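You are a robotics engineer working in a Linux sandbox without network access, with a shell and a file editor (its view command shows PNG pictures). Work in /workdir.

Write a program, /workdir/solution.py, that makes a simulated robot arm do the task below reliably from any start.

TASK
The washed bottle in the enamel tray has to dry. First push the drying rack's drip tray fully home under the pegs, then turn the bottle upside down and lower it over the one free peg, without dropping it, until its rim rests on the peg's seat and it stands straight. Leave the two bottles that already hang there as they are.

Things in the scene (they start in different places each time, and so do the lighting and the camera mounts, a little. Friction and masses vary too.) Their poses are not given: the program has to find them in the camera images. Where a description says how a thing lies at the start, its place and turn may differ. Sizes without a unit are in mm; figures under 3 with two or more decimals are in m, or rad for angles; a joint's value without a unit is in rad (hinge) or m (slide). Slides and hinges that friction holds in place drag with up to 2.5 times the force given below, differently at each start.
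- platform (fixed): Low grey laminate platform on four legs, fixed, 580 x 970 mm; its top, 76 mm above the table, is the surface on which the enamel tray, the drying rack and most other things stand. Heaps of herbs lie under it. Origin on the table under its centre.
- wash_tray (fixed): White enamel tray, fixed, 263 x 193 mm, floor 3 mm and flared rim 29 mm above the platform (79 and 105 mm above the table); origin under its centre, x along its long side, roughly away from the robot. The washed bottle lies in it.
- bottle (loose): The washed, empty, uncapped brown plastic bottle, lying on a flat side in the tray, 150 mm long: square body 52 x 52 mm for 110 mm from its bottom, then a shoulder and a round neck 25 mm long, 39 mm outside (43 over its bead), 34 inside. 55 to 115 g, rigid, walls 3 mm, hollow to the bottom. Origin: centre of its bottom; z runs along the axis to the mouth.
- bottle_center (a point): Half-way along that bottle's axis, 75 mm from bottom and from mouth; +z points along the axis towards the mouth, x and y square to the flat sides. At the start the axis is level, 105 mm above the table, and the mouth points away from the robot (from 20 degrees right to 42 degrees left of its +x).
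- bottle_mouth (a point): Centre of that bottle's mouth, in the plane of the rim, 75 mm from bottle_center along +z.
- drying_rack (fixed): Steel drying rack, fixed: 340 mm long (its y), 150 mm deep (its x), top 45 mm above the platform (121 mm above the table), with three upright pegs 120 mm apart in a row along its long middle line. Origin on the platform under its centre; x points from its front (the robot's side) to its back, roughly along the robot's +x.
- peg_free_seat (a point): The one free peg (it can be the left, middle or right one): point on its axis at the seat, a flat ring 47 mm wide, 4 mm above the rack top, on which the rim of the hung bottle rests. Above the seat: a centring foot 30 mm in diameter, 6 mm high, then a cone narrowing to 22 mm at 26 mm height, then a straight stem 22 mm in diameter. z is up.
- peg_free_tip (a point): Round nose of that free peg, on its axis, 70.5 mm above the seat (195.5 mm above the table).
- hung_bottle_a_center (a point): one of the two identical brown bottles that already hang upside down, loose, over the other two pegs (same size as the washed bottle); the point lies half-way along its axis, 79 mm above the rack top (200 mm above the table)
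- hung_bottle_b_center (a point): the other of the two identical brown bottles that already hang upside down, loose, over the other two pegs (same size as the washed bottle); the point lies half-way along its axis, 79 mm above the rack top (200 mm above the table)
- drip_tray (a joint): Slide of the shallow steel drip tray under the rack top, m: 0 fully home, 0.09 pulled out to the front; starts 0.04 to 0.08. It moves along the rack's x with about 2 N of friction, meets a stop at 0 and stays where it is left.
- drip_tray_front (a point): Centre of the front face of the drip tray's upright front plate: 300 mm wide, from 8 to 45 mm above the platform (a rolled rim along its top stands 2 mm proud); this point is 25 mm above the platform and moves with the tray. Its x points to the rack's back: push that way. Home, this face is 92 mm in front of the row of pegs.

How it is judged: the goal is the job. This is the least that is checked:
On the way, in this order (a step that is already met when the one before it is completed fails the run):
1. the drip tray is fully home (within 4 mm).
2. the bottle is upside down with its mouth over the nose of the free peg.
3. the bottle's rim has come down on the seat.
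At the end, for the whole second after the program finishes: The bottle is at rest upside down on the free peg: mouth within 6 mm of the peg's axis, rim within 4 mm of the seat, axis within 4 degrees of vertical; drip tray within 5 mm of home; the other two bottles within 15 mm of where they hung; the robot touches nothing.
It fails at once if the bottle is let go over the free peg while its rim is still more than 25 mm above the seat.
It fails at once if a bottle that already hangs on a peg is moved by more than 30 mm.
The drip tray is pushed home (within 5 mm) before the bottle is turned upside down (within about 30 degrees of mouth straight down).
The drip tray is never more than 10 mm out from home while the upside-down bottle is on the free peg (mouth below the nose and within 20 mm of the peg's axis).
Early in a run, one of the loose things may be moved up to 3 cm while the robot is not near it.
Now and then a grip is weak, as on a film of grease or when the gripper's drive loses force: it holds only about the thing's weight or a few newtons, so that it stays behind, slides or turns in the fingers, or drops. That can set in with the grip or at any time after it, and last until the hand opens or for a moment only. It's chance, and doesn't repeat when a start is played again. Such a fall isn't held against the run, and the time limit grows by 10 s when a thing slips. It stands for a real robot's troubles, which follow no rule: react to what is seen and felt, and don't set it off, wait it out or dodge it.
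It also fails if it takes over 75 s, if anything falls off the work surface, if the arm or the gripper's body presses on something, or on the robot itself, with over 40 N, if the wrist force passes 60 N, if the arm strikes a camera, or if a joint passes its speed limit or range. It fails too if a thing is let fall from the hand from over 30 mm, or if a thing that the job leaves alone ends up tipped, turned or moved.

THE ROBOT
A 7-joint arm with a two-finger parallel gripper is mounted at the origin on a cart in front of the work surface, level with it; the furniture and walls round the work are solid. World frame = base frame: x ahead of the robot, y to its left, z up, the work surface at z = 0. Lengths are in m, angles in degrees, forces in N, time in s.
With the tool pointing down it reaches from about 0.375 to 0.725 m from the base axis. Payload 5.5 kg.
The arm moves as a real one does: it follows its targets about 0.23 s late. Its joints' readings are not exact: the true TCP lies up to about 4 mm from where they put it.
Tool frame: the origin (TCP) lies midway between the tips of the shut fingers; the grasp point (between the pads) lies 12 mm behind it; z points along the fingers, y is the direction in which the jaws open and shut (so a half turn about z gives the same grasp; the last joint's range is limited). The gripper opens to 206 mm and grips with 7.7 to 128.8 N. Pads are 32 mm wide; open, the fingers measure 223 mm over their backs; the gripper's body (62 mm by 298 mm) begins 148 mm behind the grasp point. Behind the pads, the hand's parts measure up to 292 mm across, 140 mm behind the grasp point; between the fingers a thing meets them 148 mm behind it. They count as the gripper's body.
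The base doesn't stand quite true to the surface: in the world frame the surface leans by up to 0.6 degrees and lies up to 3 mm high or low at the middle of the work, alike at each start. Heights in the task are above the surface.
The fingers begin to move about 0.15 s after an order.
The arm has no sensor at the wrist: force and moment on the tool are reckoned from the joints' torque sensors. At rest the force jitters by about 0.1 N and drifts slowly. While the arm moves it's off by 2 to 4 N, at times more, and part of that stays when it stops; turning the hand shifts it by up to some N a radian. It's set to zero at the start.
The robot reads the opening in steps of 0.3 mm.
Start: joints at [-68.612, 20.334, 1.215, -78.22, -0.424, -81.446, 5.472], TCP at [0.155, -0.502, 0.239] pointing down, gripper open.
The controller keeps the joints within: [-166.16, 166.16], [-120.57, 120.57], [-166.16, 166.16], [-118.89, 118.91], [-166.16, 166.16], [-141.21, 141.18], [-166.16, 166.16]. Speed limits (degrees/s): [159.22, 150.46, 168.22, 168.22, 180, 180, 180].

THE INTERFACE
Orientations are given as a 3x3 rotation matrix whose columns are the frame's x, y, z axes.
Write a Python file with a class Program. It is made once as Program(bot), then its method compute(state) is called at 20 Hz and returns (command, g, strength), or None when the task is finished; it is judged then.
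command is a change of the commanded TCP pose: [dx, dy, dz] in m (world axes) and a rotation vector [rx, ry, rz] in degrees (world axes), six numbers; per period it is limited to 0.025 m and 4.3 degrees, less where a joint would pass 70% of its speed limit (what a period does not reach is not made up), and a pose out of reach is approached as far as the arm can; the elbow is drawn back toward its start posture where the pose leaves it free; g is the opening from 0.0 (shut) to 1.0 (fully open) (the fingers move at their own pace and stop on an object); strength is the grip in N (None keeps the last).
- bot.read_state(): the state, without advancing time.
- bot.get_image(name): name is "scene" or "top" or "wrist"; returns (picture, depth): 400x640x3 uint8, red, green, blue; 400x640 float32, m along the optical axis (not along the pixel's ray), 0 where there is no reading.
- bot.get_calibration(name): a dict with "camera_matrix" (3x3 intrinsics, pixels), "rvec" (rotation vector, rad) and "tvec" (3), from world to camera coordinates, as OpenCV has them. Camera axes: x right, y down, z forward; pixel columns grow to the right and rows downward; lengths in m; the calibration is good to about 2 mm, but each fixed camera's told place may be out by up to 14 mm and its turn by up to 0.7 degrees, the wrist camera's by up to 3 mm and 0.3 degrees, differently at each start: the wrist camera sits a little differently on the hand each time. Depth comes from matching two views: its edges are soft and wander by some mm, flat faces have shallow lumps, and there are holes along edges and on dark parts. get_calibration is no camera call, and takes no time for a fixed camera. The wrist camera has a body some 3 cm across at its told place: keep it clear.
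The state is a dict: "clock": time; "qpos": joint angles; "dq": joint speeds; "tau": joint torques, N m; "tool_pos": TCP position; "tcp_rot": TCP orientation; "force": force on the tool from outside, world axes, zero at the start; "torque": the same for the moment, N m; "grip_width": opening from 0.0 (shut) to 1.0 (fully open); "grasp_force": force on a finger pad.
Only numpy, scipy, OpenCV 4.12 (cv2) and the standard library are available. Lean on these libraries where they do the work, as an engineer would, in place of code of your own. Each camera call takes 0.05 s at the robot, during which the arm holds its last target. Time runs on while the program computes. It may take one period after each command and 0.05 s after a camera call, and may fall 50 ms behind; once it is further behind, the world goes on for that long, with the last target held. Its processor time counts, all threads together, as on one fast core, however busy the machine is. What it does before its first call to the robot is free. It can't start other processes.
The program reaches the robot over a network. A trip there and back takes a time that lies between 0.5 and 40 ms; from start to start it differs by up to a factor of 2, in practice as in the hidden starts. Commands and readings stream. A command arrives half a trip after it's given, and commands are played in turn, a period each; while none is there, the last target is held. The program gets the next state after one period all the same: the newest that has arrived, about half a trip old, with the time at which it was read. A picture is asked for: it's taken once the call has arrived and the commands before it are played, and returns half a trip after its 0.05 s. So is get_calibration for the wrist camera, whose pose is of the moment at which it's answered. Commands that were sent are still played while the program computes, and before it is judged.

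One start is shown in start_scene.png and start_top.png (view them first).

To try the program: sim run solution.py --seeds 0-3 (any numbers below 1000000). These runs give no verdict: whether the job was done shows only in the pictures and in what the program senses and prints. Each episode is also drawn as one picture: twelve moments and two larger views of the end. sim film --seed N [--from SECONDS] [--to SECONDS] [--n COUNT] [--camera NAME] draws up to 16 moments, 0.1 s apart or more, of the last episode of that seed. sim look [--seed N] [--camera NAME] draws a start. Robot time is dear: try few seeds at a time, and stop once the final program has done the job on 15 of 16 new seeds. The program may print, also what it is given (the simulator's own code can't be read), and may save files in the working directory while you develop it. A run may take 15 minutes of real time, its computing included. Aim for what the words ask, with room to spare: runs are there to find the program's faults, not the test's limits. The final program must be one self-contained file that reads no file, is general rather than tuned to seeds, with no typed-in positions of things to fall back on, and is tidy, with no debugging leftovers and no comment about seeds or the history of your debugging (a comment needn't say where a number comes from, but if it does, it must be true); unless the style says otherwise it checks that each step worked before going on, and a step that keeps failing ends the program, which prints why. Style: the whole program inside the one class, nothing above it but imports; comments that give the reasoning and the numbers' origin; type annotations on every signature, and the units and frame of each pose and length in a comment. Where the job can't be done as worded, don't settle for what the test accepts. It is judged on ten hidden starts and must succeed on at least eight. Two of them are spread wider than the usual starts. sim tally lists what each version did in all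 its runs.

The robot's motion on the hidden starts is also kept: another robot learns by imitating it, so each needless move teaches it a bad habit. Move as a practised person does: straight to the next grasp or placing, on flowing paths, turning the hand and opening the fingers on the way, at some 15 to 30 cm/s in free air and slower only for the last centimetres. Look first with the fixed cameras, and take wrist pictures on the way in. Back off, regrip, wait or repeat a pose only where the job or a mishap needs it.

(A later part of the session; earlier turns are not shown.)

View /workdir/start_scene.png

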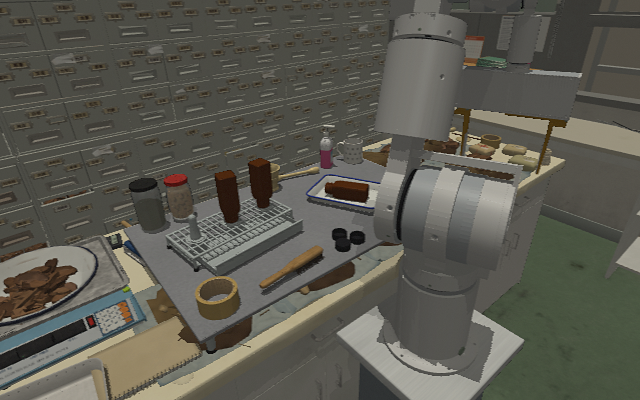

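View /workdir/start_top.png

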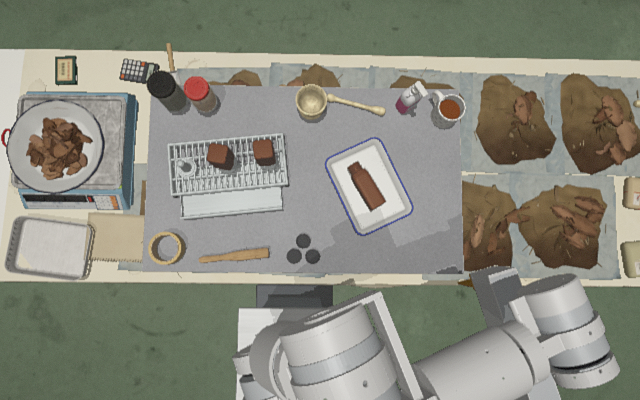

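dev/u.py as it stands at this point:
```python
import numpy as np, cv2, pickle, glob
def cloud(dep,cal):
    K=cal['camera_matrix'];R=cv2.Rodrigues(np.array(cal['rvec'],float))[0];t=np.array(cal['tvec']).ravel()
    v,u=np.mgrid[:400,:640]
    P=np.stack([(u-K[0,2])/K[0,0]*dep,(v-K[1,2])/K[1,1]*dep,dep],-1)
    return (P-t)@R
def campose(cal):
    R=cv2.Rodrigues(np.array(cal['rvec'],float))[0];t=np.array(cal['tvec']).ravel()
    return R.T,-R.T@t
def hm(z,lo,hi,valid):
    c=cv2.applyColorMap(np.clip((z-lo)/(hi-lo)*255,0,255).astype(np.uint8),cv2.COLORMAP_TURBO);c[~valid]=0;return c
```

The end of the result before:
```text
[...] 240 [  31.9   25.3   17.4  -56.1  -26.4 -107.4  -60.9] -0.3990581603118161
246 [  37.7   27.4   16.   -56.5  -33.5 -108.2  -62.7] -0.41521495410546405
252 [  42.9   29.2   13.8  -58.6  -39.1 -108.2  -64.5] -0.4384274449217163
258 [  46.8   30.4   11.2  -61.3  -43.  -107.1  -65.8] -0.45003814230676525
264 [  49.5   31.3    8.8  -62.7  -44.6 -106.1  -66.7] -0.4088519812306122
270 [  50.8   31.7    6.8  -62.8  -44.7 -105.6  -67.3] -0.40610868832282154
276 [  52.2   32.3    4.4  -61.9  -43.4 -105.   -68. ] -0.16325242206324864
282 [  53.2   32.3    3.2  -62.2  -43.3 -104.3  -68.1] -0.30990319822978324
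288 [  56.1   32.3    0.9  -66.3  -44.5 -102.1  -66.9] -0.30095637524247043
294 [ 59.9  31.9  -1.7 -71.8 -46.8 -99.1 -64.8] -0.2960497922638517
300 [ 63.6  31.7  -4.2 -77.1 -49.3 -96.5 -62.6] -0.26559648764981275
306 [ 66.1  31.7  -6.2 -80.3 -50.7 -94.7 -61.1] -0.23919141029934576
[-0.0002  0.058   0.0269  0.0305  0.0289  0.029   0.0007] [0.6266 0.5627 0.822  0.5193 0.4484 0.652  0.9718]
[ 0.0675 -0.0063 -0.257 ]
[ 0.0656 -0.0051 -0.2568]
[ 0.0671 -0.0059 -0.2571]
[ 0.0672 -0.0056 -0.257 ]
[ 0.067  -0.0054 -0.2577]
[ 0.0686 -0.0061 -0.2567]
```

```bash
cd /workdir/dev; cat > v3.py <<'E'
from u import *
np.set_printoptions(precision=3,suppress=True,linewidth=160)
for f in sorted(glob.glob('../data/cap*')):
    d=pickle.load(open(f,'rb'))
    im,dep,cal=d['top'];P=cloud(dep,cal)
    m=(dep>0)&(np.abs(P[...,2]-.076)<.03)&(np.abs(P[...,0]-.55)<.3)&(np.abs(P[...,1])<.45)
    X=P[m];A=np.c_[X[:,:2],np.ones(len(X))];k=np.ones(len(X),bool)
    for t in(.02,.01,.005,.004):
        c=np.linalg.lstsq(A[k],X[k,2],rcond=None)[0];k=np.abs(A@c-X[:,2])<t
    H=P[...,2]-P[...,:2]@c[:2]-c[2];print(c,(A@c-X[:,2])[k].std(),np.percentile(X[k,:2],[.5,99.5],axis=0).T.ravel())
    hsv=cv2.cvtColor(im,cv2.COLOR_RGB2HSV)
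    b=(hsv[...,0]<14)&(hsv[...,0]>3)&(hsv[...,1]>80)&(dep>0)&(H>.03)&(H<.25)&(np.abs(P[...,1])<.5)
    n,l,st,_=cv2.connectedComponentsWithStats(b.astype(np.uint8))
    for i in range(1,n):
        if st[i,4]>60:
            X=P[l==i];h=H[l==i];t=h>np.percentile(h,80)-.015;r=cv2.minAreaRect((X[t,:2]*1000).astype(np.float32))
            print('  ',st[i,4],np.round(r[0]),np.round(r[1]),round(r[2]),np.percentile(h,80).round(3),np.median(hsv[l==i],0))
log,pics=pickle.load(open('../data/kin.pkl','rb'))
o=[]
for i,s in((0,np.s_[130:300,280:450]),(4,np.s_[0:170,200:370]),(5,np.s_[50:220,0:170]),(2,np.s_[20:190,250:420])):
    im,dep,cal=pics[i]['wrist'];h=cv2.cvtColor(im,cv2.COLOR_RGB2HSV)
    o.append(np.vstack([im[s][...,::-1],hm(h[...,0][s].astype(float),0,30,h[...,1][s]>80)]))
cv2.imwrite('../pics/a.png',cv2.resize(np.hstack(o),None,fx=2.6,fy=2.6,interpolation=cv2.INTER_NEAREST))
E
python3 v3.py
```

View /workdir/pics/a.png

```text
[0.002 0.018 0.076] 0.0021236869225969234 [ 0.264  0.824 -0.446  0.442]
   332 [ 748. -462.] [67. 57.] 45 0.059 [ 12. 196. 132.]
   454 [611.  99.] [52. 45.] 10 0.195 [ 11. 176. 117.]
   595 [569. 333.] [53. 52.] 87 0.195 [ 11. 184. 104.]
   772 [ 503. -160.] [141.  49.] 18 0.055 [ 11. 165. 125.]
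[0.01  0.01  0.084] 0.0021344946325464417 [ 0.284  0.843 -0.445  0.431]
   286 [ 767. -472.] [63. 55.] 0 0.057 [ 12. 199. 122.]
   501 [631. 352.] [51. 50.] 89 0.197 [ 11. 149. 123.]
   402 [592. 117.] [48. 45.] 81 0.198 [ 11. 163. 120.]
   770 [ 564. -321.] [145.  53.] 26 0.053 [ 11. 184. 108.]
[ 0.004 -0.001  0.081] 0.0021363780363679494 [ 0.273  0.834 -0.447  0.416]
   215 [ 760. -480.] [39. 60.] 90 0.057 [ 12. 193. 125.]
   345 [623. -38.] [46. 39.] 9 0.199 [ 11. 137. 135.]
   439 [622.  81.] [48. 47.] 0 0.196 [ 11. 142. 130.]
   761 [ 542. -264.] [ 51. 139.] 89 0.055 [ 11. 132. 137.]
[0.002 0.009 0.087] 0.0021399680089339013 [ 0.28   0.839 -0.446  0.426]
   265 [ 759. -471.] [63. 57.] 0 0.061 [ 12. 194. 122.]
   518 [591. 281.] [53. 45.] 71 0.196 [ 11. 157. 120.]
   459 [566. 166.] [50. 45.] 1 0.196 [ 11. 148. 126.]
   819 [ 458. -303.] [147.  51.] 51 0.053 [ 11. 166. 114.]
[0.001 0.008 0.064] 0.00212495219898975 [ 0.263  0.824 -0.446  0.433]
   283 [ 743. -472.] [67. 56.] 1 0.06 [ 12. 199. 133.]
   483 [621. 255.] [48. 48.] 88 0.198 [ 11. 177. 119.]
   432 [597. 139.] [48. 45.] 65 0.197 [ 11. 169. 125.]
   757 [ 499. -331.] [ 48. 145.] 87 0.054 [ 11. 167. 127.]
[0.003 0.006 0.069] 0.0021323778731565097 [ 0.274  0.833 -0.446  0.427]
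   267 [ 756. -474.] [52. 67.] 87 0.058 [ 12. 200. 140.]
   428 [610. 130.] [46. 47.] 85 0.197 [ 11. 166. 134.]
   387 [598.  13.] [55. 46.] 9 0.198 [ 11. 158. 140.]
   749 [ 415. -377.] [145.  49.] 2 0.054 [ 11. 153. 135.]
```

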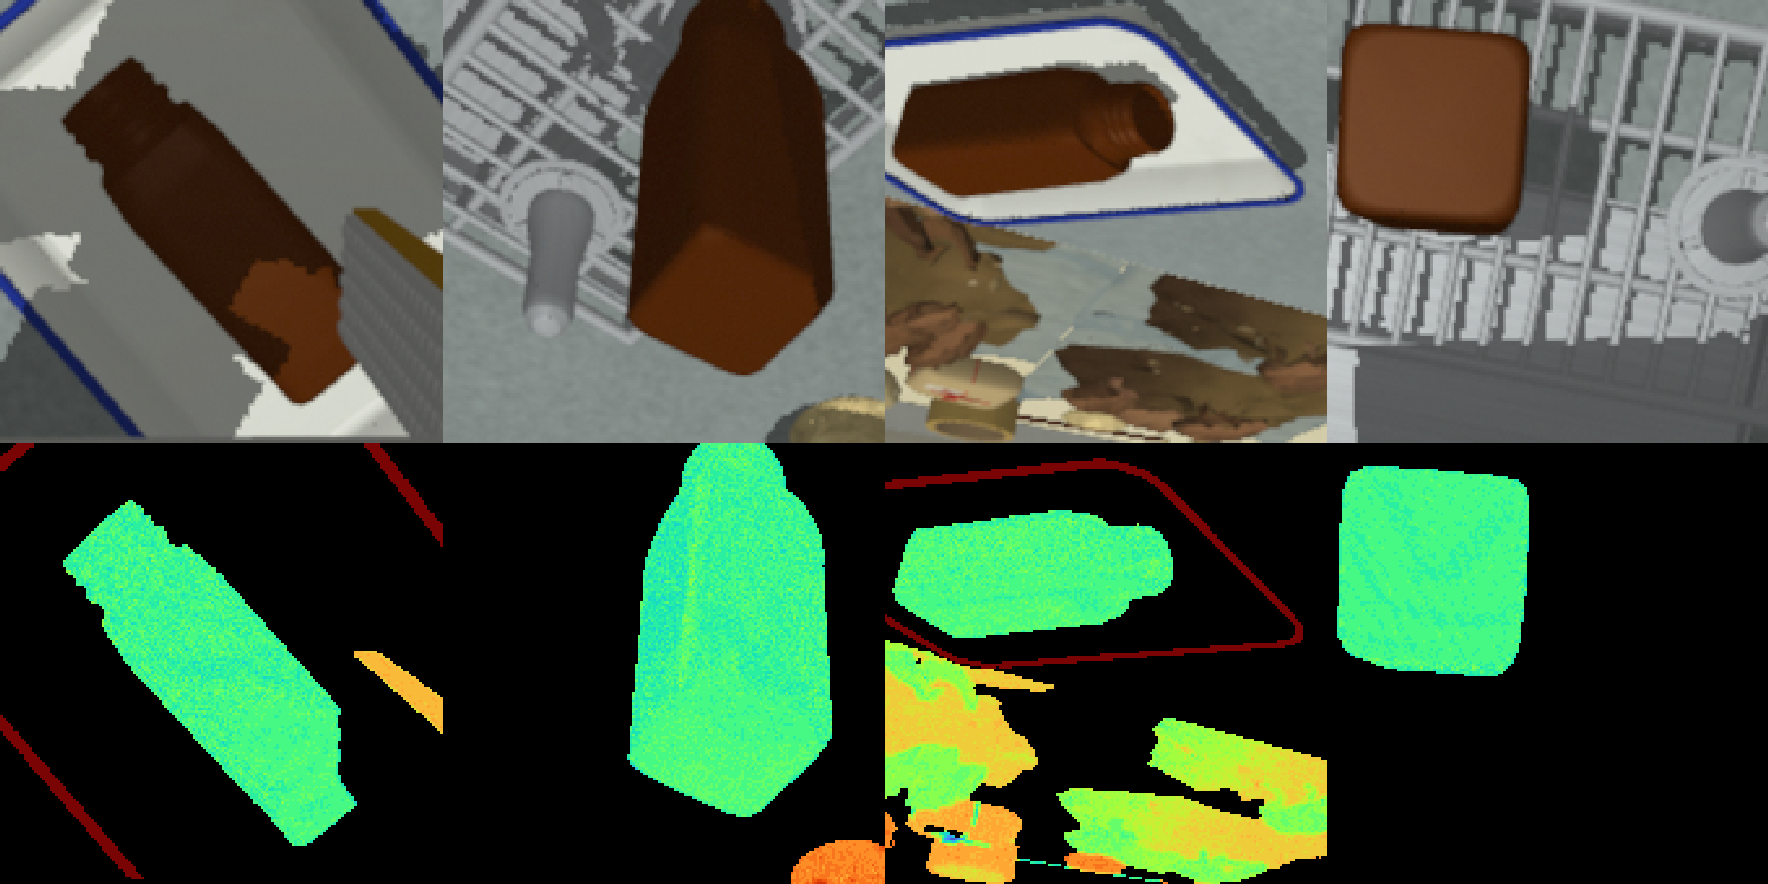

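```bash
cd /workdir/dev; cat > v4.py <<'E'
from u import *
log,pics=pickle.load(open('../data/kin.pkl','rb'))
o=[]
for i,cam,x in((5,'top',-.016),(4,'wrist',.016),(2,'scene',-.016)):
    d=pics[i];s=d['state'];im,dep,cal=d[cam]
    y,z=np.meshgrid(np.arange(-.17,.17,.0005),np.arange(-.34,.03,.0005))
    W=np.stack([y*0+x,y,z],-1)@s['tcp_rot'].T+s['tool_pos']
    uv=cv2.projectPoints(W.reshape(-1,3),cal['rvec'],cal['tvec'],cal['camera_matrix'],None)[0].reshape(*y.shape,2).astype(np.float32)
    r=cv2.remap(im[...,::-1].copy(),uv,None,cv2.INTER_CUBIC)
    r=cv2.convertScaleAbs(r,alpha=1.5)
    for k in range(0,740,40):cv2.line(r,(0,k),(680,k),(255,255,0) if k!=680 else (0,0,255),1)
    for k in range(20,680,40):cv2.line(r,(k,0),(k,740),(255,255,0) if k!=340 else (0,0,255),1)
    o.append(r)
cv2.imwrite('../pics/a.png',np.hstack(o))
E
python3 v4.py
```

View /workdir/pics/a.png

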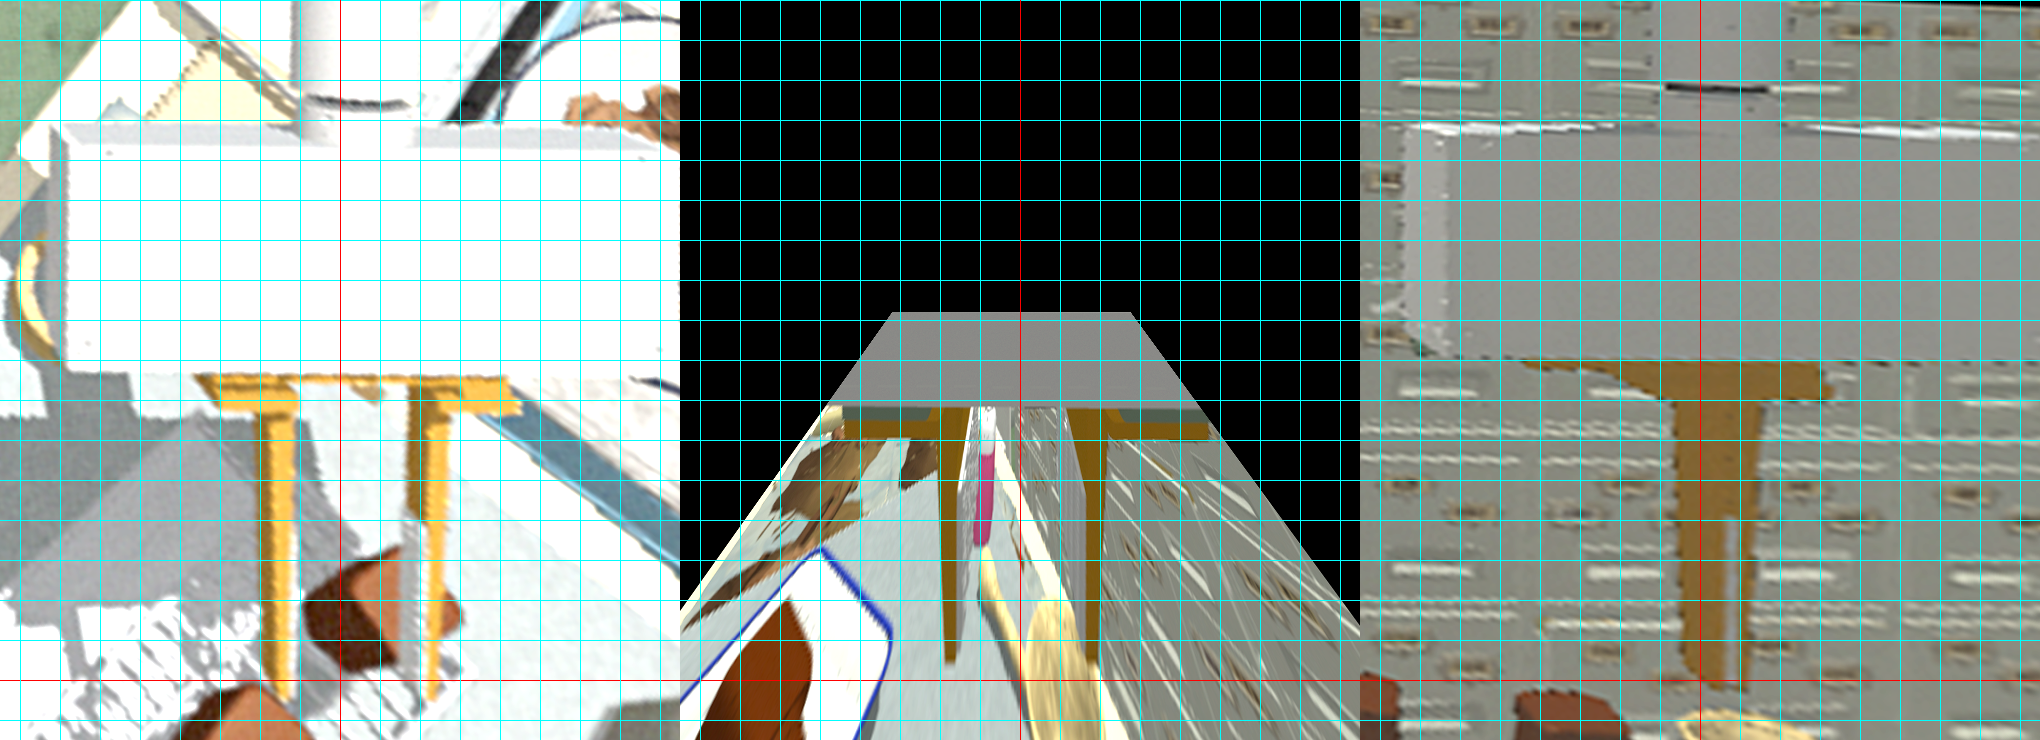

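```bash
cd /workdir; cat > solution.py <<'E'
from typing import Any, Callable, Iterator, NamedTuple, Optional, Sequence

import cv2
import numpy as np
from scipy import ndimage, optimize, stats
from scipy.spatial.transform import Rotation


class Program:
    """Pushes the drip tray home, then hangs the washed bottle upside down on the free peg."""

    Command = tuple[np.ndarray, float, float]
    Steps = Iterator[Command]

    class Mishap(Exception):
        """A step did not work; the message says why."""

    class View(NamedTuple):
        brown: np.ndarray
        depth: np.ndarray
        points: np.ndarray
        rays: np.ndarray
        eye: np.ndarray
        hand: np.ndarray

    PERIOD = 0.05
    UP = np.array([0.0, 0.0, 1.0])

    PLATFORM = 0.076
    SEAT = 0.049
    PEG = 0.0705
    PITCH = 0.120
    HOME = 0.092
    LENGTH = 0.150
    WIDTH = 0.052

    STROKE = 0.206
    PAD = 0.016
    AXES = np.array([[0, 0, 1], [0, 1, 0], [0, 0, 1], [0, -1, 0], [0, 0, 1], [0, -1, 0], [0, 0, 1.0]])
    LINKS = np.array([[0, 0.0998, 0.333], [0, 0, 0], [0, -0.0826, 0.4582], [0, 0, 0],
                      [0, -0.0638, 0.3654], [0, 0, 0], [0, 0, 0.4692]])
    ELBOW_PULL = np.array([0, 0.03, 0.03, 0.03, 0.03, 0.03, 0])
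    LIMITS = np.radians([166.16, 120.57, 166.16, 118.89, 166.16, 141.18, 166.16])
    MARGINS = np.radians([10, 10, 10, 3, 10, 10, 10])
    RATES = 0.55 * np.radians([159.22, 150.46, 168.22, 168.22, 180, 180, 180])

    FAST = 0.28
    TURN = np.radians(72)
    GRIP = 40.0
    OPEN = 0.082
    RELEASE = 0.068
    HOVER = 0.012

    def __init__(self, bot: Any) -> None:
        self.bot = bot
        self.state = bot.read_state()
        self.rest = np.radians(self.state["qpos"])
        self.target = self._hand()
        self.queue = np.empty((0, 4, 4))
        self.opening = self.STROKE
        self.strength = self.GRIP
        self.lenses, self.mounts = {}, {}
        rows, columns = np.mgrid[:400, :640]
        pixels = np.dstack([columns, rows, np.ones_like(rows)])
        for name in ("top", "wrist"):
            told = bot.get_calibration(name)
            self.lenses[name] = (pixels @ np.linalg.inv(told["camera_matrix"]).T).astype(np.float32)
            self.mounts[name] = np.linalg.inv(self._pose(cv2.Rodrigues(np.asarray(told["rvec"], float))[0],
                                                         np.ravel(told["tvec"])))
        self.mounts["wrist"] = np.linalg.inv(self.target) @ self.mounts["wrist"]
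        self.steps = self._job()

    def compute(self, state: dict) -> Optional[Command]:
        self.state = state
        try:
            return next(self.steps, None)
        except self.Mishap as mishap:
            print(f"Stopped: {mishap}")
            return None

    # ---------------------------------------------------------------- the job

    def _job(self) -> Steps:
        self._survey()
        yield from self._push_tray()
        bottle = self._find_bottle(self._look("top"))
        held, heading = self._choose_grasp(bottle)
        yield from self._leave_tray(bottle @ np.linalg.inv(held))
        held = yield from self._pick(bottle, held)
        yield from self._hang(held, heading)

    def _push_tray(self) -> Steps:
        """Push."""
        inward = self.rack[:3, 0]
        contact = self._pushing_pose(self.front)
        ready = self._moved(contact, -0.018 * inward)
        above = self._moved(ready, 0.05 * self.UP)
        self.opening = 0.0
        self._go([(self._swing(self.target, above, 0.04 * self.UP, 0.20 * self.UP), self.FAST),
                  (self._line(above, ready), 0.15)])
        yield from self._play(lambda: self._distance(self.target, ready) < 0.16)
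        view = self._look("wrist")
        travel = -self.HOME - self.front
        self._register(view)
        inward = self.rack[:3, 0]
        contact = self._pushing_pose(self.front)
        ready = self._moved(contact, -0.018 * inward)
        self._amend(ready, 10)
        yield from self._play(lambda: len(self.queue) <= 6)
        near = self._moved(contact, (travel - 0.008) * inward)
        self._go([(self._line(ready, near), 0.10),
                  (self._line(near, self._moved(near, 0.026 * inward)), 0.015)])
        yield from self._play(lambda: (self._hand()[:3, 3] - near[:3, 3]) @ inward > -0.008)
        sliding = self.state["force"] @ inward
        yield from self._play(lambda: sliding - self.state["force"] @ inward > 8.0)
        if not len(self.queue):
            raise self.Mishap("the drip tray met no stop")
        self.queue = self.queue[:0]
        self._command(self._moved(self.target, 0 * inward))

    def _pushing_pose(self, front: float) -> np.ndarray:
        """Hand pose."""
        return self.rack @ self._pose(np.diag([1.0, -1, -1]), [front - self.PAD - 0.002, 0, 0.024])

    def _leave_tray(self, grasp: np.ndarray) -> Steps:
        clear = self._moved(self.target, -0.022 * self.rack[:3, 0] + 0.01 * self.UP)
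        above = self._moved(clear, 0.06 * self.UP)
        self._approach(grasp, [(self._line(self.target, clear), 0.12), (self._line(clear, above), self.FAST)], above)
        yield from self._play(lambda: self.state["tool_pos"][2] > self.rack[2, 3] + 0.07)
        self.opening = self.OPEN
        view = self._look("wrist")
        self.seat = self._fit_peg(view, self.seat)
        front = self._fit_front(view, -self.HOME - 0.03, -self.HOME + 0.006)
        print("seat", self.seat, "front", front, self._local(self.rack, self.seat))

    def _approach(self, grasp: np.ndarray, legs: list, start: np.ndarray) -> None:
        before = self._moved(grasp, -0.05 * grasp[:3, 2])
        self._go(legs + [(self._swing(start, before, 0.15 * self.UP, -0.18 * grasp[:3, 2]), self.FAST),
                         (self._line(before, grasp), 0.12)])

    def _pick(self, bottle: np.ndarray, held: np.ndarray) -> Steps:
        grasp = self._end()
        yield from self._play(lambda: self._distance(self.target, grasp) < 0.13)
        bottle = self._refit_bottle(self._look("wrist"), bottle)
        self._amend(bottle @ np.linalg.inv(held), 10)
        yield from self._play()
        yield from self._wait(3)
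        self.opening = 0.0
        yield from self._wait(20, lambda: self.state["grasp_force"] > 0.5 * self.strength)
        print("grip", self.state["grip_width"] * self.STROKE, self.state["grasp_force"])
        return np.linalg.inv(self._hand()) @ bottle

    def _hang(self, held: np.ndarray, heading: float) -> Steps:
        hover = self._hung(heading, self.PEG + self.HOVER) @ np.linalg.inv(held)
        start = self.target
        self._go(self._carry_legs(start, hover, held))
        yield from self._play(lambda: self._distance(self._hand(), start) > 0.035)
        held = self._see_held(self._look("wrist"), held)
        yield from self._play(lambda: self._distance(self.target, hover) < 0.12)
        held = self._see_held(self._look("wrist"), held)
        self._amend(self._hung(heading, self.PEG + self.HOVER) @ np.linalg.inv(held), 10)
        yield from self._play()
        view = self._look("wrist")
        held = self._see_held(view, held)
        self.seat = self._fit_peg(view, self.seat)
        print("seat", self.seat)
        hover, near, deep = (self._hung(heading, h) @ np.linalg.inv(held) for h in (self.PEG + self.HOVER, 0.008, -0.008))
        self._amend(hover, 5)
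        self._go([(self._line(hover, near), 0.07), (self._line(near, deep), 0.015)])
        yield from self._play(lambda: self.state["tool_pos"][2] < near[2, 3] + 0.004)
        free = self.state["force"][2]
        yield from self._play(lambda: self.state["force"][2] - free > 5.0)
        self.queue = self.queue[:0]
        print("rim", (self._hand() @ held)[:3, 3] - 0.075 * self.UP - self.seat)
        self.opening = self.RELEASE
        yield from self._wait(20, lambda: self.state["grip_width"] * self.STROKE > self.RELEASE - 0.006)
        away = self._moved(self.target, 0.07 * self.UP - 0.05 * self.target[:3, 2])
        self._go([(self._line(self.target, away), 0.2)])
        yield from self._play()
        yield from self._wait(3)
        bottle, share = self._fit_bottle(*self._near(self._look("wrist"), self._hung(heading, 0)), self._hung(heading, 0))
        print("end", bottle[:3, 3] + 0.075 * bottle[:3, 2] - self.seat, bottle[:3, 2], share)

    # ---------------------------------------------------------------- planning

    def _hung(self, heading: float, height: float) -> np.ndarray:
        c, s = np.cos(heading), np.sin(heading)
        return self._pose([[-c, -s, 0], [-s, c, 0], [0, 0, -1]], self.seat + (height + self.LENGTH / 2) * self.UP)

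    def _grasp(self, tilt: float, offset: float) -> np.ndarray:
        c, s = np.cos(tilt), np.sin(tilt)
        tip = -0.013 + self.PAD * abs(s)
        return np.linalg.inv(self._pose([[s, 0, -c], [0, -1, 0], [c, 0, s]] * np.array([1, 1, 1]) * np.array([[1, -1, 1]]) * np.array([[1], [1], [1]]),
                                        [tip, 0, offset + (0.006 - tip) * s / c]))

    def _choose_grasp(self, bottle: np.ndarray) -> tuple[np.ndarray, float]:
        helds = np.array([self._grasp(tilt, offset) for tilt in np.radians(np.arange(-5, 41, 5))
                          for offset in (-0.012, -0.035)])
        grasps = bottle @ np.linalg.inv(helds)
        joints = self._predict(np.radians(self.state["qpos"]), self._swing(self.target, grasps, count=10), 8)[-1]
        fine = self._slack(joints) > np.radians(1)
        fine &= self._hand_clearance(grasps, self.OPEN, self.clutter) > 0.004
        if not fine.any():
            raise self.Mishap("no grasp of the bottle is within reach")
        order = np.flatnonzero(fine)[-8:]
        index, heading = self._choose_heading(grasps[order], joints[order], helds[order])
        return helds[order[index]], heading

    def _choose_heading(self, starts: np.ndarray, joints: np.ndarray, helds: np.ndarray) -> tuple[int, float]:
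        headings = np.radians(np.arange(-120, 121, 6))
        which, heading = (a.ravel() for a in np.meshgrid(np.arange(len(helds)), headings))
        ends = np.array([self._hung(h, 0) for h in headings]).repeat(len(helds), 0) @ np.linalg.inv(helds)[which]
        span = self._posture(ends)[:, 1]
        keep = np.flatnonzero((span > 0.40) & (span < 0.72))
        room = self._hand_clearance(ends[keep], self.RELEASE, self.neighbours)
        keep, room = keep[room > 0.005], room[room > 0.005]
        if not len(keep):
            raise self.Mishap("the hand has no room at the peg")
        path = self._predict(joints[which[keep]], self._swing(starts[which[keep]], ends[keep], 0.2 * self.UP, 0.3 * self.UP, 14), 5)
        slack = self._slack(path).min(0)
        time = (np.abs(np.diff(path, axis=0)) / self.RATES).max(2).sum(0)
        lever = np.abs(np.linalg.inv(helds)[which[keep], 2, 3] + 0.012 * -np.linalg.inv(helds)[which[keep], 2, 2])
        cost = (time + 100 * np.maximum(0.025 - room, 0) + 6 * np.maximum(np.radians(6) - slack, 0)
                + 1.5 * ends[keep, 2, 2] + 20 * lever)
        for i in np.argsort(cost):
            if slack[i] > 0 and self._hand_clearance(ends[keep[i]][None], self.RELEASE, self.clutter)[0] > 0.005:
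                self.note = (room[i], np.degrees(slack[i]), time[i], lever[i], np.degrees(np.arcsin(-ends[keep[i], 2, 2])), np.degrees(heading[keep[i]]))
                return which[keep[i]], heading[keep[i]]
        raise self.Mishap("the arm cannot turn the bottle over the peg from this grasp")

    def _carry_legs(self, start: np.ndarray, hover: np.ndarray, held: np.ndarray) -> list:
        lifted, above = self._moved(start, 0.03 * self.UP), self._moved(hover, 0.025 * self.UP)
        body = np.array([[[0, 0, 0], [self.WIDTH / 2, self.WIDTH / 2, self.LENGTH / 2]]])
        wanted = min(0.03, self._hand_clearance(hover[None], self.WIDTH, self.neighbours)[0] - 0.003)
        for rise in np.arange(0.06, 0.31, 0.04):
            swing = self._swing(lifted, above, (0.08 + rise) * self.UP, rise * self.UP)
            if (self._hand_clearance(swing, self.WIDTH, self.neighbours).min() > wanted
                    and self._clearance(swing @ held, body, self.neighbours).min() > 0.035):
                break
        self.rise = rise
        return [(self._line(start, lifted), 0.15), (swing, self.FAST), (self._line(above, hover), 0.08)]

    def _hand_clearance(self, poses: np.ndarray, opening: float, points: np.ndarray) -> np.ndarray:
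        jaw = opening / 2
        boxes = np.array([[[0, jaw + 0.006, -0.072], [self.PAD, 0.006, 0.072]],
                          [[0, 0, -0.152], [0.028, jaw + 0.043, 0.009]],
                          [[0, 0, -0.220], [0.031, 0.149, 0.060]],
                          [[0.067, 0, -0.257], [0.02, 0.025, 0.02]],
                          [[0, 0, -0.470], [0.12, 0.12, 0.07]]])
        return self._clearance(poses, boxes, points)

    @staticmethod
    def _clearance(poses: np.ndarray, boxes: np.ndarray, points: np.ndarray) -> np.ndarray:
        local = (poses[:, :3, :3].transpose(0, 2, 1) @ (points.T - poses[:, :3, 3:])).astype(np.float32)
        local[:, 1] = np.abs(local[:, 1])
        gaps = [(np.maximum(np.abs(local - centre[:, None]) - half[:, None], 0) ** 2).sum(1).min(1)
                for centre, half in boxes.astype(np.float32)]
        return np.sqrt(np.min(gaps, axis=0))

    # ---------------------------------------------------------------- seeing

    def _look(self, name: str) -> View:
        before = self.state
        picture, depth = self.bot.get_image(name)
        hand = self._hand()
        after = self.state = self.bot.read_state()
        share = 1 - self.PERIOD / max(after["clock"] - before["clock"], self.PERIOD)
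        hand = self._blend(hand, self._hand(), np.array([share]))[0]
        return self._view(name, picture, depth, hand)

    def _view(self, name: str, picture: np.ndarray, depth: np.ndarray, hand: np.ndarray) -> View:
        camera = (hand @ self.mounts[name] if name == "wrist" else self.mounts[name]).astype(np.float32)
        rays = cv2.transform(self.lenses[name], camera[:3, :3])
        depth = np.where(depth > 0, depth, np.nan).astype(np.float32)
        hsv = cv2.cvtColor(cv2.blur(picture, (3, 3)) if name == "wrist" else picture, cv2.COLOR_RGB2HSV)
        brown = cv2.inRange(hsv, (4, 100, 8), (15, 255, 255)) > 0
        return self.View(brown, depth, rays * depth[..., None] + camera[:3, 3], rays, camera[:3, 3], hand)

    def _survey(self) -> None:
        view = self._look("top")
        points = view.points[::4, ::4].reshape(-1, 3)
        level = points[(np.abs(points[:, 2] - self.PLATFORM) < 0.035) & (np.hypot(*points[:, :2].T) < 0.8)]
        design, inliers = np.c_[level[:, :2], np.ones(len(level))], np.abs(level[:, 2] - np.median(level[:, 2])) < 0.012
        for band in (0.008, 0.005, 0.004, 0.004):
            plane = np.linalg.lstsq(design[inliers], level[inliers, 2], rcond=None)[0]
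            inliers = np.abs(design @ plane - level[:, 2]) < band
        shear = np.eye(4)
        shear[2] = -plane[0], -plane[1], 1, self.PLATFORM - plane[2]
        self.mounts["top"] = shear @ self.mounts["top"]
        view = view._replace(points=self._apply(shear, view.points))
        heights = view.points[..., 2] - self.PLATFORM
        tops = [view.points[blob][:, :2] for blob in self._blobs(view.brown & (np.abs(heights - 0.197) < 0.015), 100)]
        tops = [np.mean(np.percentile(top, [5, 95], axis=0), axis=0) for top in tops]
        pairs = [(a, b) for i, a in enumerate(tops) for b in tops[:i]
                 if min(abs(np.linalg.norm(a - b) - n * self.PITCH) for n in (1, 2)) < 0.02]
        if len(pairs) != 1:
            raise self.Mishap("the two hung bottles were not found")
        right, left = sorted(pairs[0], key=lambda top: top[1])
        row = (left - right) / np.linalg.norm(left - right)
        points = view.points[np.abs(heights - 0.11) < 0.11]
        if np.linalg.norm(left - right) > 1.5 * self.PITCH:
            free = (left + right) / 2
        else:
            raised = points[points[:, 2] > self.PLATFORM + 0.02, :2]
            free = max(((left + right) / 2 + side * 1.5 * self.PITCH * row for side in (-1, 1)),
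                       key=lambda place: np.sum(np.linalg.norm(raised - place, axis=1) < 0.045))
        self.rack = self._pose([[row[1], row[0], 0], [-row[0], row[1], 0], [0, 0, 1]],
                               [*(left + right + free) / 3, self.PLATFORM])
        self.seat = np.array([*free, self.PLATFORM + self.SEAT])
        ring = 0.034 * np.array([[np.cos(a), np.sin(a)] for a in np.radians(np.arange(0, 360, 30))])
        self.neighbours = np.array([[*(top + spot), self.seat[2] + height] for top in (left, right)
                                    for spot in ring for height in (0.06, 0.09, 0.12, 0.15)])
        self.front = self._fit_front(view, -self.HOME - 0.10, -self.HOME - 0.012)[0]
        self._map_clutter(view, self._find_bottle(view))

    def _map_clutter(self, view: View, bottle: np.ndarray) -> None:
        points = view.points[::2, ::2].reshape(-1, 3)
        radius = np.hypot(points[:, 0], points[:, 1])
        points = points[(np.abs(points[:, 2] - self.PLATFORM - 0.125) < 0.09) & (radius > 0.25) & (radius < 0.95)]
        points = points[(self._bottle_gap(self._local(bottle, points)) > 0.015)
                        & (np.linalg.norm(points[:, :2] - self.seat[:2], axis=1) > 0.035)
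                        & (np.linalg.norm(points - view.hand[:3, 3], axis=1) > 0.13)]
        self.clutter = points[np.unique(np.round(points / 0.015) @ [1e4, 1e2, 1], return_index=True)[1]]

    def _fit_front(self, view: View, nearest: float, farthest: float) -> tuple[float, float]:
        points = self._local(self.rack, view.points.reshape(-1, 3))
        points = points[(points[:, 0] > nearest) & (points[:, 0] < farthest) & (np.abs(points[:, 1]) < 0.135)
                        & (np.abs(points[:, 2] - 0.038) < 0.024)]
        strips = np.floor(points[:, 1] / 0.015)
        ridge = []
        for strip in np.unique(strips):
            part = points[strips == strip]
            ridge.append(np.median(part[part[:, 2] > part[:, 2].max() - 0.005], axis=0))
        if len(ridge) < 6:
            raise self.Mishap("the drip tray's front plate was not seen")
        ridge = np.array(ridge)
        slope, front = stats.siegelslopes(ridge[:, 0], ridge[:, 1])
        return front - 0.001, -np.arctan(slope)

    def _register(self, view: View) -> None:
        points = self._local(self.rack, view.points[::3, ::3].reshape(-1, 3))
        floor = points[(points[:, 0] < self.front - 0.02) & (np.abs(points[:, 2]) < 0.015), 2]
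        front, yaw = self._fit_front(view, self.front - 0.035, self.front + 0.035)
        print("reg", self.front, front, np.degrees(yaw), np.median(floor), len(floor))
        shift = self.rack[:3, :3] @ [front - self.front, 0, np.median(floor)]
        self.rack = self._moved(self.rack, shift) @ self._pose(Rotation.from_euler("z", yaw).as_matrix(), [0, 0, 0])
        self.seat, self.neighbours, self.clutter = self.seat + shift, self.neighbours + shift, self.clutter + shift
        self.mounts["top"] = self._moved(self.mounts["top"], shift)

    def _fit_peg(self, view: View, seat: np.ndarray) -> np.ndarray:
        points = view.points[~view.brown] - seat
        points = points[(np.hypot(points[:, 0], points[:, 1]) < 0.045) & (points[:, 2] > 0.02)
                        & (points[:, 2] < self.PEG + 0.007)]
        if len(points) < 40:
            raise self.Mishap("the free peg was not seen")
        points = points[::len(points) // 400 + 1].astype(float)

        def gaps(shift: np.ndarray) -> np.ndarray:
            x, y, z = (points - shift).T
            radius = np.interp(z, [0.006, 0.026], [0.015, 0.011])
            return np.r_[np.sqrt(x * x + y * y + np.maximum(z - self.PEG + 0.011, 0) ** 2) - radius, 0.1 * shift[2]]

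        sight = (seat - view.eye) / np.linalg.norm(seat - view.eye)
        guess = (np.median(points, axis=0) + 0.008 * sight) * [1, 1, 0]
        fit = optimize.least_squares(gaps, guess, loss="cauchy", f_scale=0.001, x_scale=0.01, max_nfev=15)
        print("peg", len(points), fit.x, np.mean(np.abs(fit.fun) < 0.002))
        return seat + fit.x

    def _find_bottle(self, view: View) -> np.ndarray:
        heights = view.points[..., 2] - self.PLATFORM
        best = None
        for blob in self._blobs(view.brown & (np.abs(heights - 0.05) < 0.02), 300):
            points = view.points[blob]
            centre, size, angle = cv2.minAreaRect(points[:, :2])
            if abs(max(size) - self.LENGTH) > 0.025 or abs(min(size) - self.WIDTH) > 0.015:
                continue
            angle = np.radians(angle + (90 if size[1] > size[0] else 0))
            for sign in (1, -1):
                guess = self._level(np.r_[centre, np.median(points[:, 2]) - self.WIDTH / 2], sign * np.array([np.cos(angle), np.sin(angle), 0]))
                along = self._local(guess, points)[:, 2]
                score = np.sum(along < -0.04) - np.sum(along > 0.04)
                if best is None or score > best[0]:
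                    best = score, guess
        if best is None:
            raise self.Mishap("the bottle was not found")
        return best[1]

    def _level(self, centre: np.ndarray, axis: np.ndarray) -> np.ndarray:
        axis = axis * [1, 1, 0] / np.hypot(*axis[:2])
        return self._pose(np.c_[self.UP, np.cross(axis, self.UP), axis], centre)

    def _near(self, view: View, bottle: np.ndarray, reach: float = 0.03) -> tuple[View, np.ndarray]:
        mask = view.brown.copy()
        mask[mask] = self._bottle_gap(self._local(bottle, view.points[mask])) < reach
        return view, mask

    def _refit_bottle(self, view: View, bottle: np.ndarray) -> np.ndarray:
        blobs = self._blobs(self._near(view, bottle, 0.06)[1], 1500)
        if not blobs:
            raise self.Mishap("the bottle is not where it was")
        fit, share = self._fit_bottle(view, blobs[0], bottle)
        print("refit", fit[:3, 3] - bottle[:3, 3], fit[:3, 2], bottle[:3, 2], share)
        return self._level(fit[:3, 3], fit[:3, 2])

    def _see_held(self, view: View, held: np.ndarray) -> np.ndarray:
        fit, share = self._fit_bottle(*self._near(view, view.hand @ held), view.hand @ held)
        new = np.linalg.inv(view.hand) @ fit
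        print("held", self.state["clock"], new[:3, 3] - held[:3, 3], Rotation.from_matrix(new[:3, :3] @ held[:3, :3].T).as_rotvec(degrees=True), share)
        return new

    def _fit_bottle(self, view: View, mask: np.ndarray, guess: np.ndarray) -> tuple[np.ndarray, float]:
        square = np.ones((3, 3), np.uint8)
        surface = view.points[cv2.erode(mask.astype(np.uint8), square, iterations=3) > 0]
        if len(surface) < 100:
            return guess, 0.0
        surface = surface[::len(surface) // 250 + 1].astype(float)
        brown = view.brown.astype(np.uint8)
        outline = (brown > cv2.erode(brown, square)) & (cv2.dilate(mask.astype(np.uint8), square, iterations=3) > 0)
        others = np.where(cv2.dilate(brown, square, iterations=4) > 0, 9, np.nan_to_num(view.depth, nan=9))
        own = np.where(mask, view.depth, 9)
        window = np.ones((15, 15), np.uint8)
        outline &= cv2.erode(others, window) > cv2.erode(own, window) + 0.003
        rays = view.rays[outline].astype(float)
        rays = rays[::len(rays) // 150 + 1]
        rays /= np.linalg.norm(rays, axis=1, keepdims=True)
        pose = guess
        for scale in (0.01, 0.003, 0.001, 0.001):
            ranges = np.full(len(rays), np.linalg.norm(pose[:3, 3] - view.eye))
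            for step in (0.01, 0.001):
                tried = ranges[:, None] + step * np.arange(-8, 9)
                gap = self._bottle_gap(self._local(pose, view.eye + rays[:, None] * tried[..., None]))
                ranges = tried[np.arange(len(rays)), gap.argmin(1)]
            points = self._local(pose, np.r_[surface, view.eye + rays * ranges[:, None]])
            weights = np.r_[np.full(len(surface), 0.6), np.ones(len(rays))]

            def gaps(move: np.ndarray) -> np.ndarray:
                turned = (points - move[:3]) @ cv2.Rodrigues(move[3:] / 0.05)[0]
                return np.r_[weights * self._bottle_gap(turned), 0.2 * move]

            fit = optimize.least_squares(gaps, np.zeros(6), loss="soft_l1", f_scale=scale, max_nfev=3)
            pose = pose @ self._pose(cv2.Rodrigues(fit.x[3:] / 0.05)[0], fit.x[:3])
        self.dbg = (surface, outline, points, fit.fun)
        return pose, float(np.mean(np.abs(fit.fun[:-6]) < 0.002))

    def _bottle_gap(self, points: np.ndarray) -> np.ndarray:
        along = points[..., 2] + self.LENGTH / 2
        stations = [0.110, 0.118, 0.125]
        half = np.interp(along, stations, [0.026, 0.024, 0.020])
        corner = np.interp(along, stations, [0.007, 0.014, 0.020])
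        x, y = np.abs(points[..., 0]) - half + corner, np.abs(points[..., 1]) - half + corner
        side = np.hypot(np.maximum(x, 0), np.maximum(y, 0)) + np.minimum(np.maximum(x, y), 0) - corner
        end = np.abs(points[..., 2]) - self.LENGTH / 2
        return np.hypot(np.maximum(side, 0), np.maximum(end, 0)) + np.minimum(np.maximum(side, end), 0)

    @staticmethod
    def _blobs(mask: np.ndarray, least: int) -> list[np.ndarray]:
        _, labels, info, _ = cv2.connectedComponentsWithStats(mask.astype(np.uint8))
        areas = info[:, cv2.CC_STAT_AREA]
        return [labels == i for i in np.argsort(-areas) if i and areas[i] >= least]

    # ---------------------------------------------------------------- moving

    def _command(self, pose: np.ndarray) -> Command:
        shift = pose[:3, 3] - self.target[:3, 3]
        turn = Rotation.from_matrix(pose[:3, :3] @ self.target[:3, :3].T).as_rotvec(degrees=True)
        share = 1 / max(1, np.linalg.norm(shift) / 0.024, np.linalg.norm(turn) / 4.2)
        self.target = self._blend(self.target, pose, np.array([share]))[0]
        return share * np.r_[shift, turn], self.opening / self.STROKE, self.strength

    def _play(self, until: Optional[Callable[[], bool]] = None) -> Steps:
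        while len(self.queue) and not (until and until()):
            pose, self.queue = self.queue[0], self.queue[1:]
            yield self._command(pose)

    def _wait(self, periods: int, until: Optional[Callable[[], bool]] = None) -> Steps:
        for _ in range(periods):
            if until and until():
                return
            yield self._command(self.target)

    def _end(self) -> np.ndarray:
        return self.queue[-1] if len(self.queue) else self.target

    def _add(self, track: np.ndarray) -> None:
        ticks = np.arange(max(len(track), len(self.queue)))
        end = self._end()
        old = np.concatenate([self.queue, end[None]])[np.minimum(ticks, len(self.queue))]
        new = track[np.minimum(ticks, len(track) - 1)]
        self.queue = self._pose(new[:, :3, :3] @ end[:3, :3].T @ old[:, :3, :3], old[:, :3, 3] + new[:, :3, 3] - end[:3, 3])

    def _amend(self, goal: np.ndarray, periods: int) -> None:
        u = np.arange(1, periods + 1) / periods
        self._add(self._blend(self._end(), goal, u * u * (3 - 2 * u)))

    def _go(self, legs: Sequence[tuple[np.ndarray, float]]) -> None:
        path = np.concatenate([legs[0][0][:1]] + [poses[1:] for poses, _ in legs])
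        speeds = np.concatenate([np.full(len(poses) - 1, speed) for poses, speed in legs])
        turns = Rotation.from_matrix(path[:, :3, :3])
        joints = self._predict(np.radians(self.state["qpos"]), path[:, None], 1.5)[:, 0]
        self.joints = joints
        spans = np.max([np.linalg.norm(np.diff(path[:, :3, 3], axis=0), axis=1) / speeds,
                        (turns[1:] * turns[:-1].inv()).magnitude() / self.TURN,
                        (np.abs(np.diff(joints, axis=0)) / self.RATES).max(1)], axis=0)
        times = np.r_[0, np.cumsum(spans)]
        quaternions = turns.as_quat()
        quaternions[1:] *= np.cumprod(np.sign(np.sum(quaternions[1:] * quaternions[:-1], axis=1)))[:, None]
        window = np.hanning(13)
        ticks = np.arange(-4, times[-1] / self.PERIOD + 6) * self.PERIOD
        samples = np.array([np.interp(ticks, times, column) for column in np.c_[path[:, :3, 3], quaternions].T]).T
        samples = ndimage.convolve1d(samples, window / window.sum(), axis=0, mode="nearest")
        self._add(self._pose(Rotation.from_quat(samples[:, 3:]).as_matrix(), samples[:, :3]))

    def _line(self, start: np.ndarray, end: np.ndarray) -> np.ndarray:
        return self._blend(start, end, np.linspace(0, 1, 4))

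    def _swing(self, start: np.ndarray, end: np.ndarray, leave: Any = 0.0, arrive: Any = 0.0, count: int = 36) -> np.ndarray:
        start, end = np.broadcast_arrays(start, end)
        u = np.linspace(0, 1, count).reshape(-1, *[1] * (start.ndim - 1))
        a, b = start[..., :3, 3], end[..., :3, 3]
        place = (1 - u) ** 3 * a + 3 * u * (1 - u) ** 2 * (a + leave) + 3 * u * u * (1 - u) * (b + arrive) + u ** 3 * b
        radius = np.linalg.norm(place[..., :2], axis=-1, keepdims=True)
        place[..., :2] *= np.maximum(1, np.minimum(np.minimum(radius[0], radius[-1]), 0.45) / radius)
        first, last = self._posture(start), self._posture(end)
        angles = first + u * u * (3 - 2 * u) * (last - first)
        frame, reach = self._aim(place)
        tool = self.LINKS[6, 2]
        angles[..., 1] = np.arccos(np.clip((reach ** 2 + tool ** 2 - angles[..., 1] ** 2) / (2 * reach * tool), -1, 1))
        turns = Rotation.from_euler("ZYZ", angles.reshape(-1, 3)).as_matrix().reshape(frame.shape)
        return self._pose(frame @ turns @ np.diag([-1, -1, 1]), place)

    def _aim(self, place: np.ndarray) -> tuple[np.ndarray, np.ndarray]:
        ahead = place - self.LINKS[0, 2] * self.UP
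        reach = np.linalg.norm(ahead, axis=-1)
        ahead = ahead / reach[..., None]
        left = np.cross(self.UP, ahead)
        left /= np.linalg.norm(left, axis=-1, keepdims=True)
        return np.stack([np.cross(left, ahead), left, ahead], axis=-1), reach

    def _posture(self, poses: np.ndarray) -> np.ndarray:
        frame, _ = self._aim(poses[..., :3, 3])
        turns = np.swapaxes(frame, -1, -2) @ poses[..., :3, :3] @ np.diag([-1, -1, 1])
        angles = Rotation.from_matrix(turns.reshape(-1, 3, 3)).as_euler("ZYZ").reshape(frame.shape[:-1])
        wrist = poses[..., :3, 3] - self.LINKS[6, 2] * poses[..., :3, 2]
        angles[..., 1] = np.linalg.norm(wrist - self.LINKS[0, 2] * self.UP, axis=-1)
        return angles

    def _predict(self, joints: np.ndarray, path: np.ndarray, periods: float) -> np.ndarray:
        joints = np.broadcast_to(joints, (path.shape[1], 7))
        result = []
        for step, poses in enumerate(np.concatenate([path, path[-1:], path[-1:]])):
            turns = Rotation.from_rotvec((joints[..., None] * self.AXES).reshape(-1, 3)).as_matrix().reshape(-1, 7, 3, 3)
            for i in range(1, 7):
                turns[:, i] = turns[:, i - 1] @ turns[:, i]
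            axes = (turns @ self.AXES[..., None])[..., 0]
            levers = np.cumsum((turns @ self.LINKS[..., None])[:, ::-1, :, 0], axis=1)[:, ::-1]
            jacobian = np.concatenate([np.cross(axes, levers), axes], axis=2).transpose(0, 2, 1)
            rest = poses[:, :3, :3] @ (turns[:, 6] * [-1, -1, 1]).transpose(0, 2, 1)
            error = np.c_[poses[:, :3, 3] - levers[:, 0], Rotation.from_matrix(rest).as_rotvec()]
            pull = (0 < step < len(path)) * periods * self.ELBOW_PULL * (self.rest - joints)
            gram = jacobian @ jacobian.transpose(0, 2, 1) + 1e-4 * np.eye(6)
            move = jacobian.transpose(0, 2, 1) @ np.linalg.solve(gram, error[..., None] - jacobian @ pull[..., None])
            joints = joints + pull + move[..., 0]
            result.append(joints)
        return np.array(result[:len(path) - 1] + result[-1:])

    def _slack(self, joints: np.ndarray) -> np.ndarray:
        return np.minimum((self.LIMITS - self.MARGINS - np.abs(joints)).min(-1), -joints[..., 3] - 0.45)

    # ---------------------------------------------------------------- poses

    def _hand(self) -> np.ndarray:
        return self._pose(self.state["tcp_rot"], self.state["tool_pos"])

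    @staticmethod
    def _pose(turn: Any, place: Any) -> np.ndarray:
        pose = np.zeros(np.shape(place)[:-1] + (4, 4))
        pose[..., :3, :3], pose[..., :3, 3], pose[..., 3, 3] = turn, place, 1
        return pose

    def _moved(self, pose: np.ndarray, shift: np.ndarray) -> np.ndarray:
        return self._pose(pose[:3, :3], pose[:3, 3] + shift)

    def _blend(self, start: np.ndarray, end: np.ndarray, shares: np.ndarray) -> np.ndarray:
        turn = Rotation.from_matrix(end[:3, :3] @ start[:3, :3].T).as_rotvec()
        return self._pose(Rotation.from_rotvec(shares[:, None] * turn).as_matrix() @ start[:3, :3],
                          start[:3, 3] + shares[:, None] * (end[:3, 3] - start[:3, 3]))

    @staticmethod
    def _distance(a: np.ndarray, b: np.ndarray) -> float:
        return float(np.linalg.norm(a[:3, 3] - b[:3, 3]))

    @staticmethod
    def _local(pose: np.ndarray, points: np.ndarray) -> np.ndarray:
        return (points - pose[:3, 3]) @ pose[:3, :3]

    @staticmethod
    def _apply(pose: np.ndarray, points: np.ndarray) -> np.ndarray:
        return cv2.transform(points, pose[:3])
E
python3 - <<'E'
s=open('/workdir/solution.py').read()
s=s.replace("[[s, 0, -c], [0, -1, 0], [c, 0, s]] * np.array([1, 1, 1]) * np.array([[1, -1, 1]]) * np.array([[1], [1], [1]]),\n                                        ","[[s, 0, -c], [0, 1, 0], [c, 0, s]], ")
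open('/workdir/solution.py','w').write(s)
E
cat > dev/off.py <<'E'
import sys,time;sys.path.insert(0,'/workdir')
from u import *
from solution import Program
np.set_printoptions(precision=4,suppress=True,linewidth=170)
class Bot:
    def __init__(s,d):s.d=d
    def read_state(s):return s.d['state']
    def get_image(s,n):return s.d[n][:2]
    def get_calibration(s,n):return s.d[n][2]
caps=[pickle.load(open(f,'rb')) for f in sorted(glob.glob('/workdir/data/cap*'))]
def teleport(p,T):
    q=p._predict(np.radians(p.state['qpos']),p._swing(p.target,T)[:,None],3)[-1,0]
    p.state=dict(p.state,qpos=np.degrees(q),tool_pos=T[:3,3],tcp_rot=T[:3,:3]);p.target=T;p.queue=p.queue[:0];return q
if __name__=='__main__':
  for d in caps:
    p=Program(Bot(d));t=time.process_time();p._survey();t1=time.process_time()
    b=p._find_bottle(p._look('top'))
    print('rack',p.rack[:3,3],p.rack[:2,0],'seat',p.seat,'front',p.front,'b',b[:3,3],b[:3,2],len(p.clutter),t1-t)
    print(np.degrees(teleport(p,p._pushing_pose(p.front-.018))))
    t=time.process_time();h,hd=p._choose_grasp(b);print(np.array(p.note),time.process_time()-t,np.linalg.det(h))
    g=b@np.linalg.inv(h);print(np.degrees(teleport(p,g)))
    t=time.process_time();p._go(p._carry_legs(g,p._hung(hd,.0825)@np.linalg.inv(h),h));print(p.rise,len(p.queue)*.05,np.degrees(p.joints[-1]),np.degrees(p._slack(p.joints).min()),time.process_time()-t)
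E
cd dev; OMP_NUM_THREADS=1 OPENBLAS_NUM_THREADS=1 python3 off.py
```

```text
Traceback (most recent call last):
  File "/workdir/dev/off.py", line 16, in <module>
    p=Program(Bot(d));t=time.process_time();p._survey();t1=time.process_time()
                                            ~~~~~~~~~^^
  File "/workdir/solution.py", line 313, in _survey
    self._map_clutter(view, self._find_bottle(view))
                            ~~~~~~~~~~~~~~~~~^^^^^^
  File "/workdir/solution.py", line 373, in _find_bottle
    centre, size, angle = cv2.minAreaRect(points[:, :2])
                          ~~~~~~~~~~~~~~~^^^^^^^^^^^^^^^
cv2.error: OpenCV(4.12.0) /io/opencv/modules/imgproc/src/convhull.cpp:143: error: (-215:Assertion failed) total >= 0 && (depth == CV_32F || depth == CV_32S) in function 'convexHull'
```

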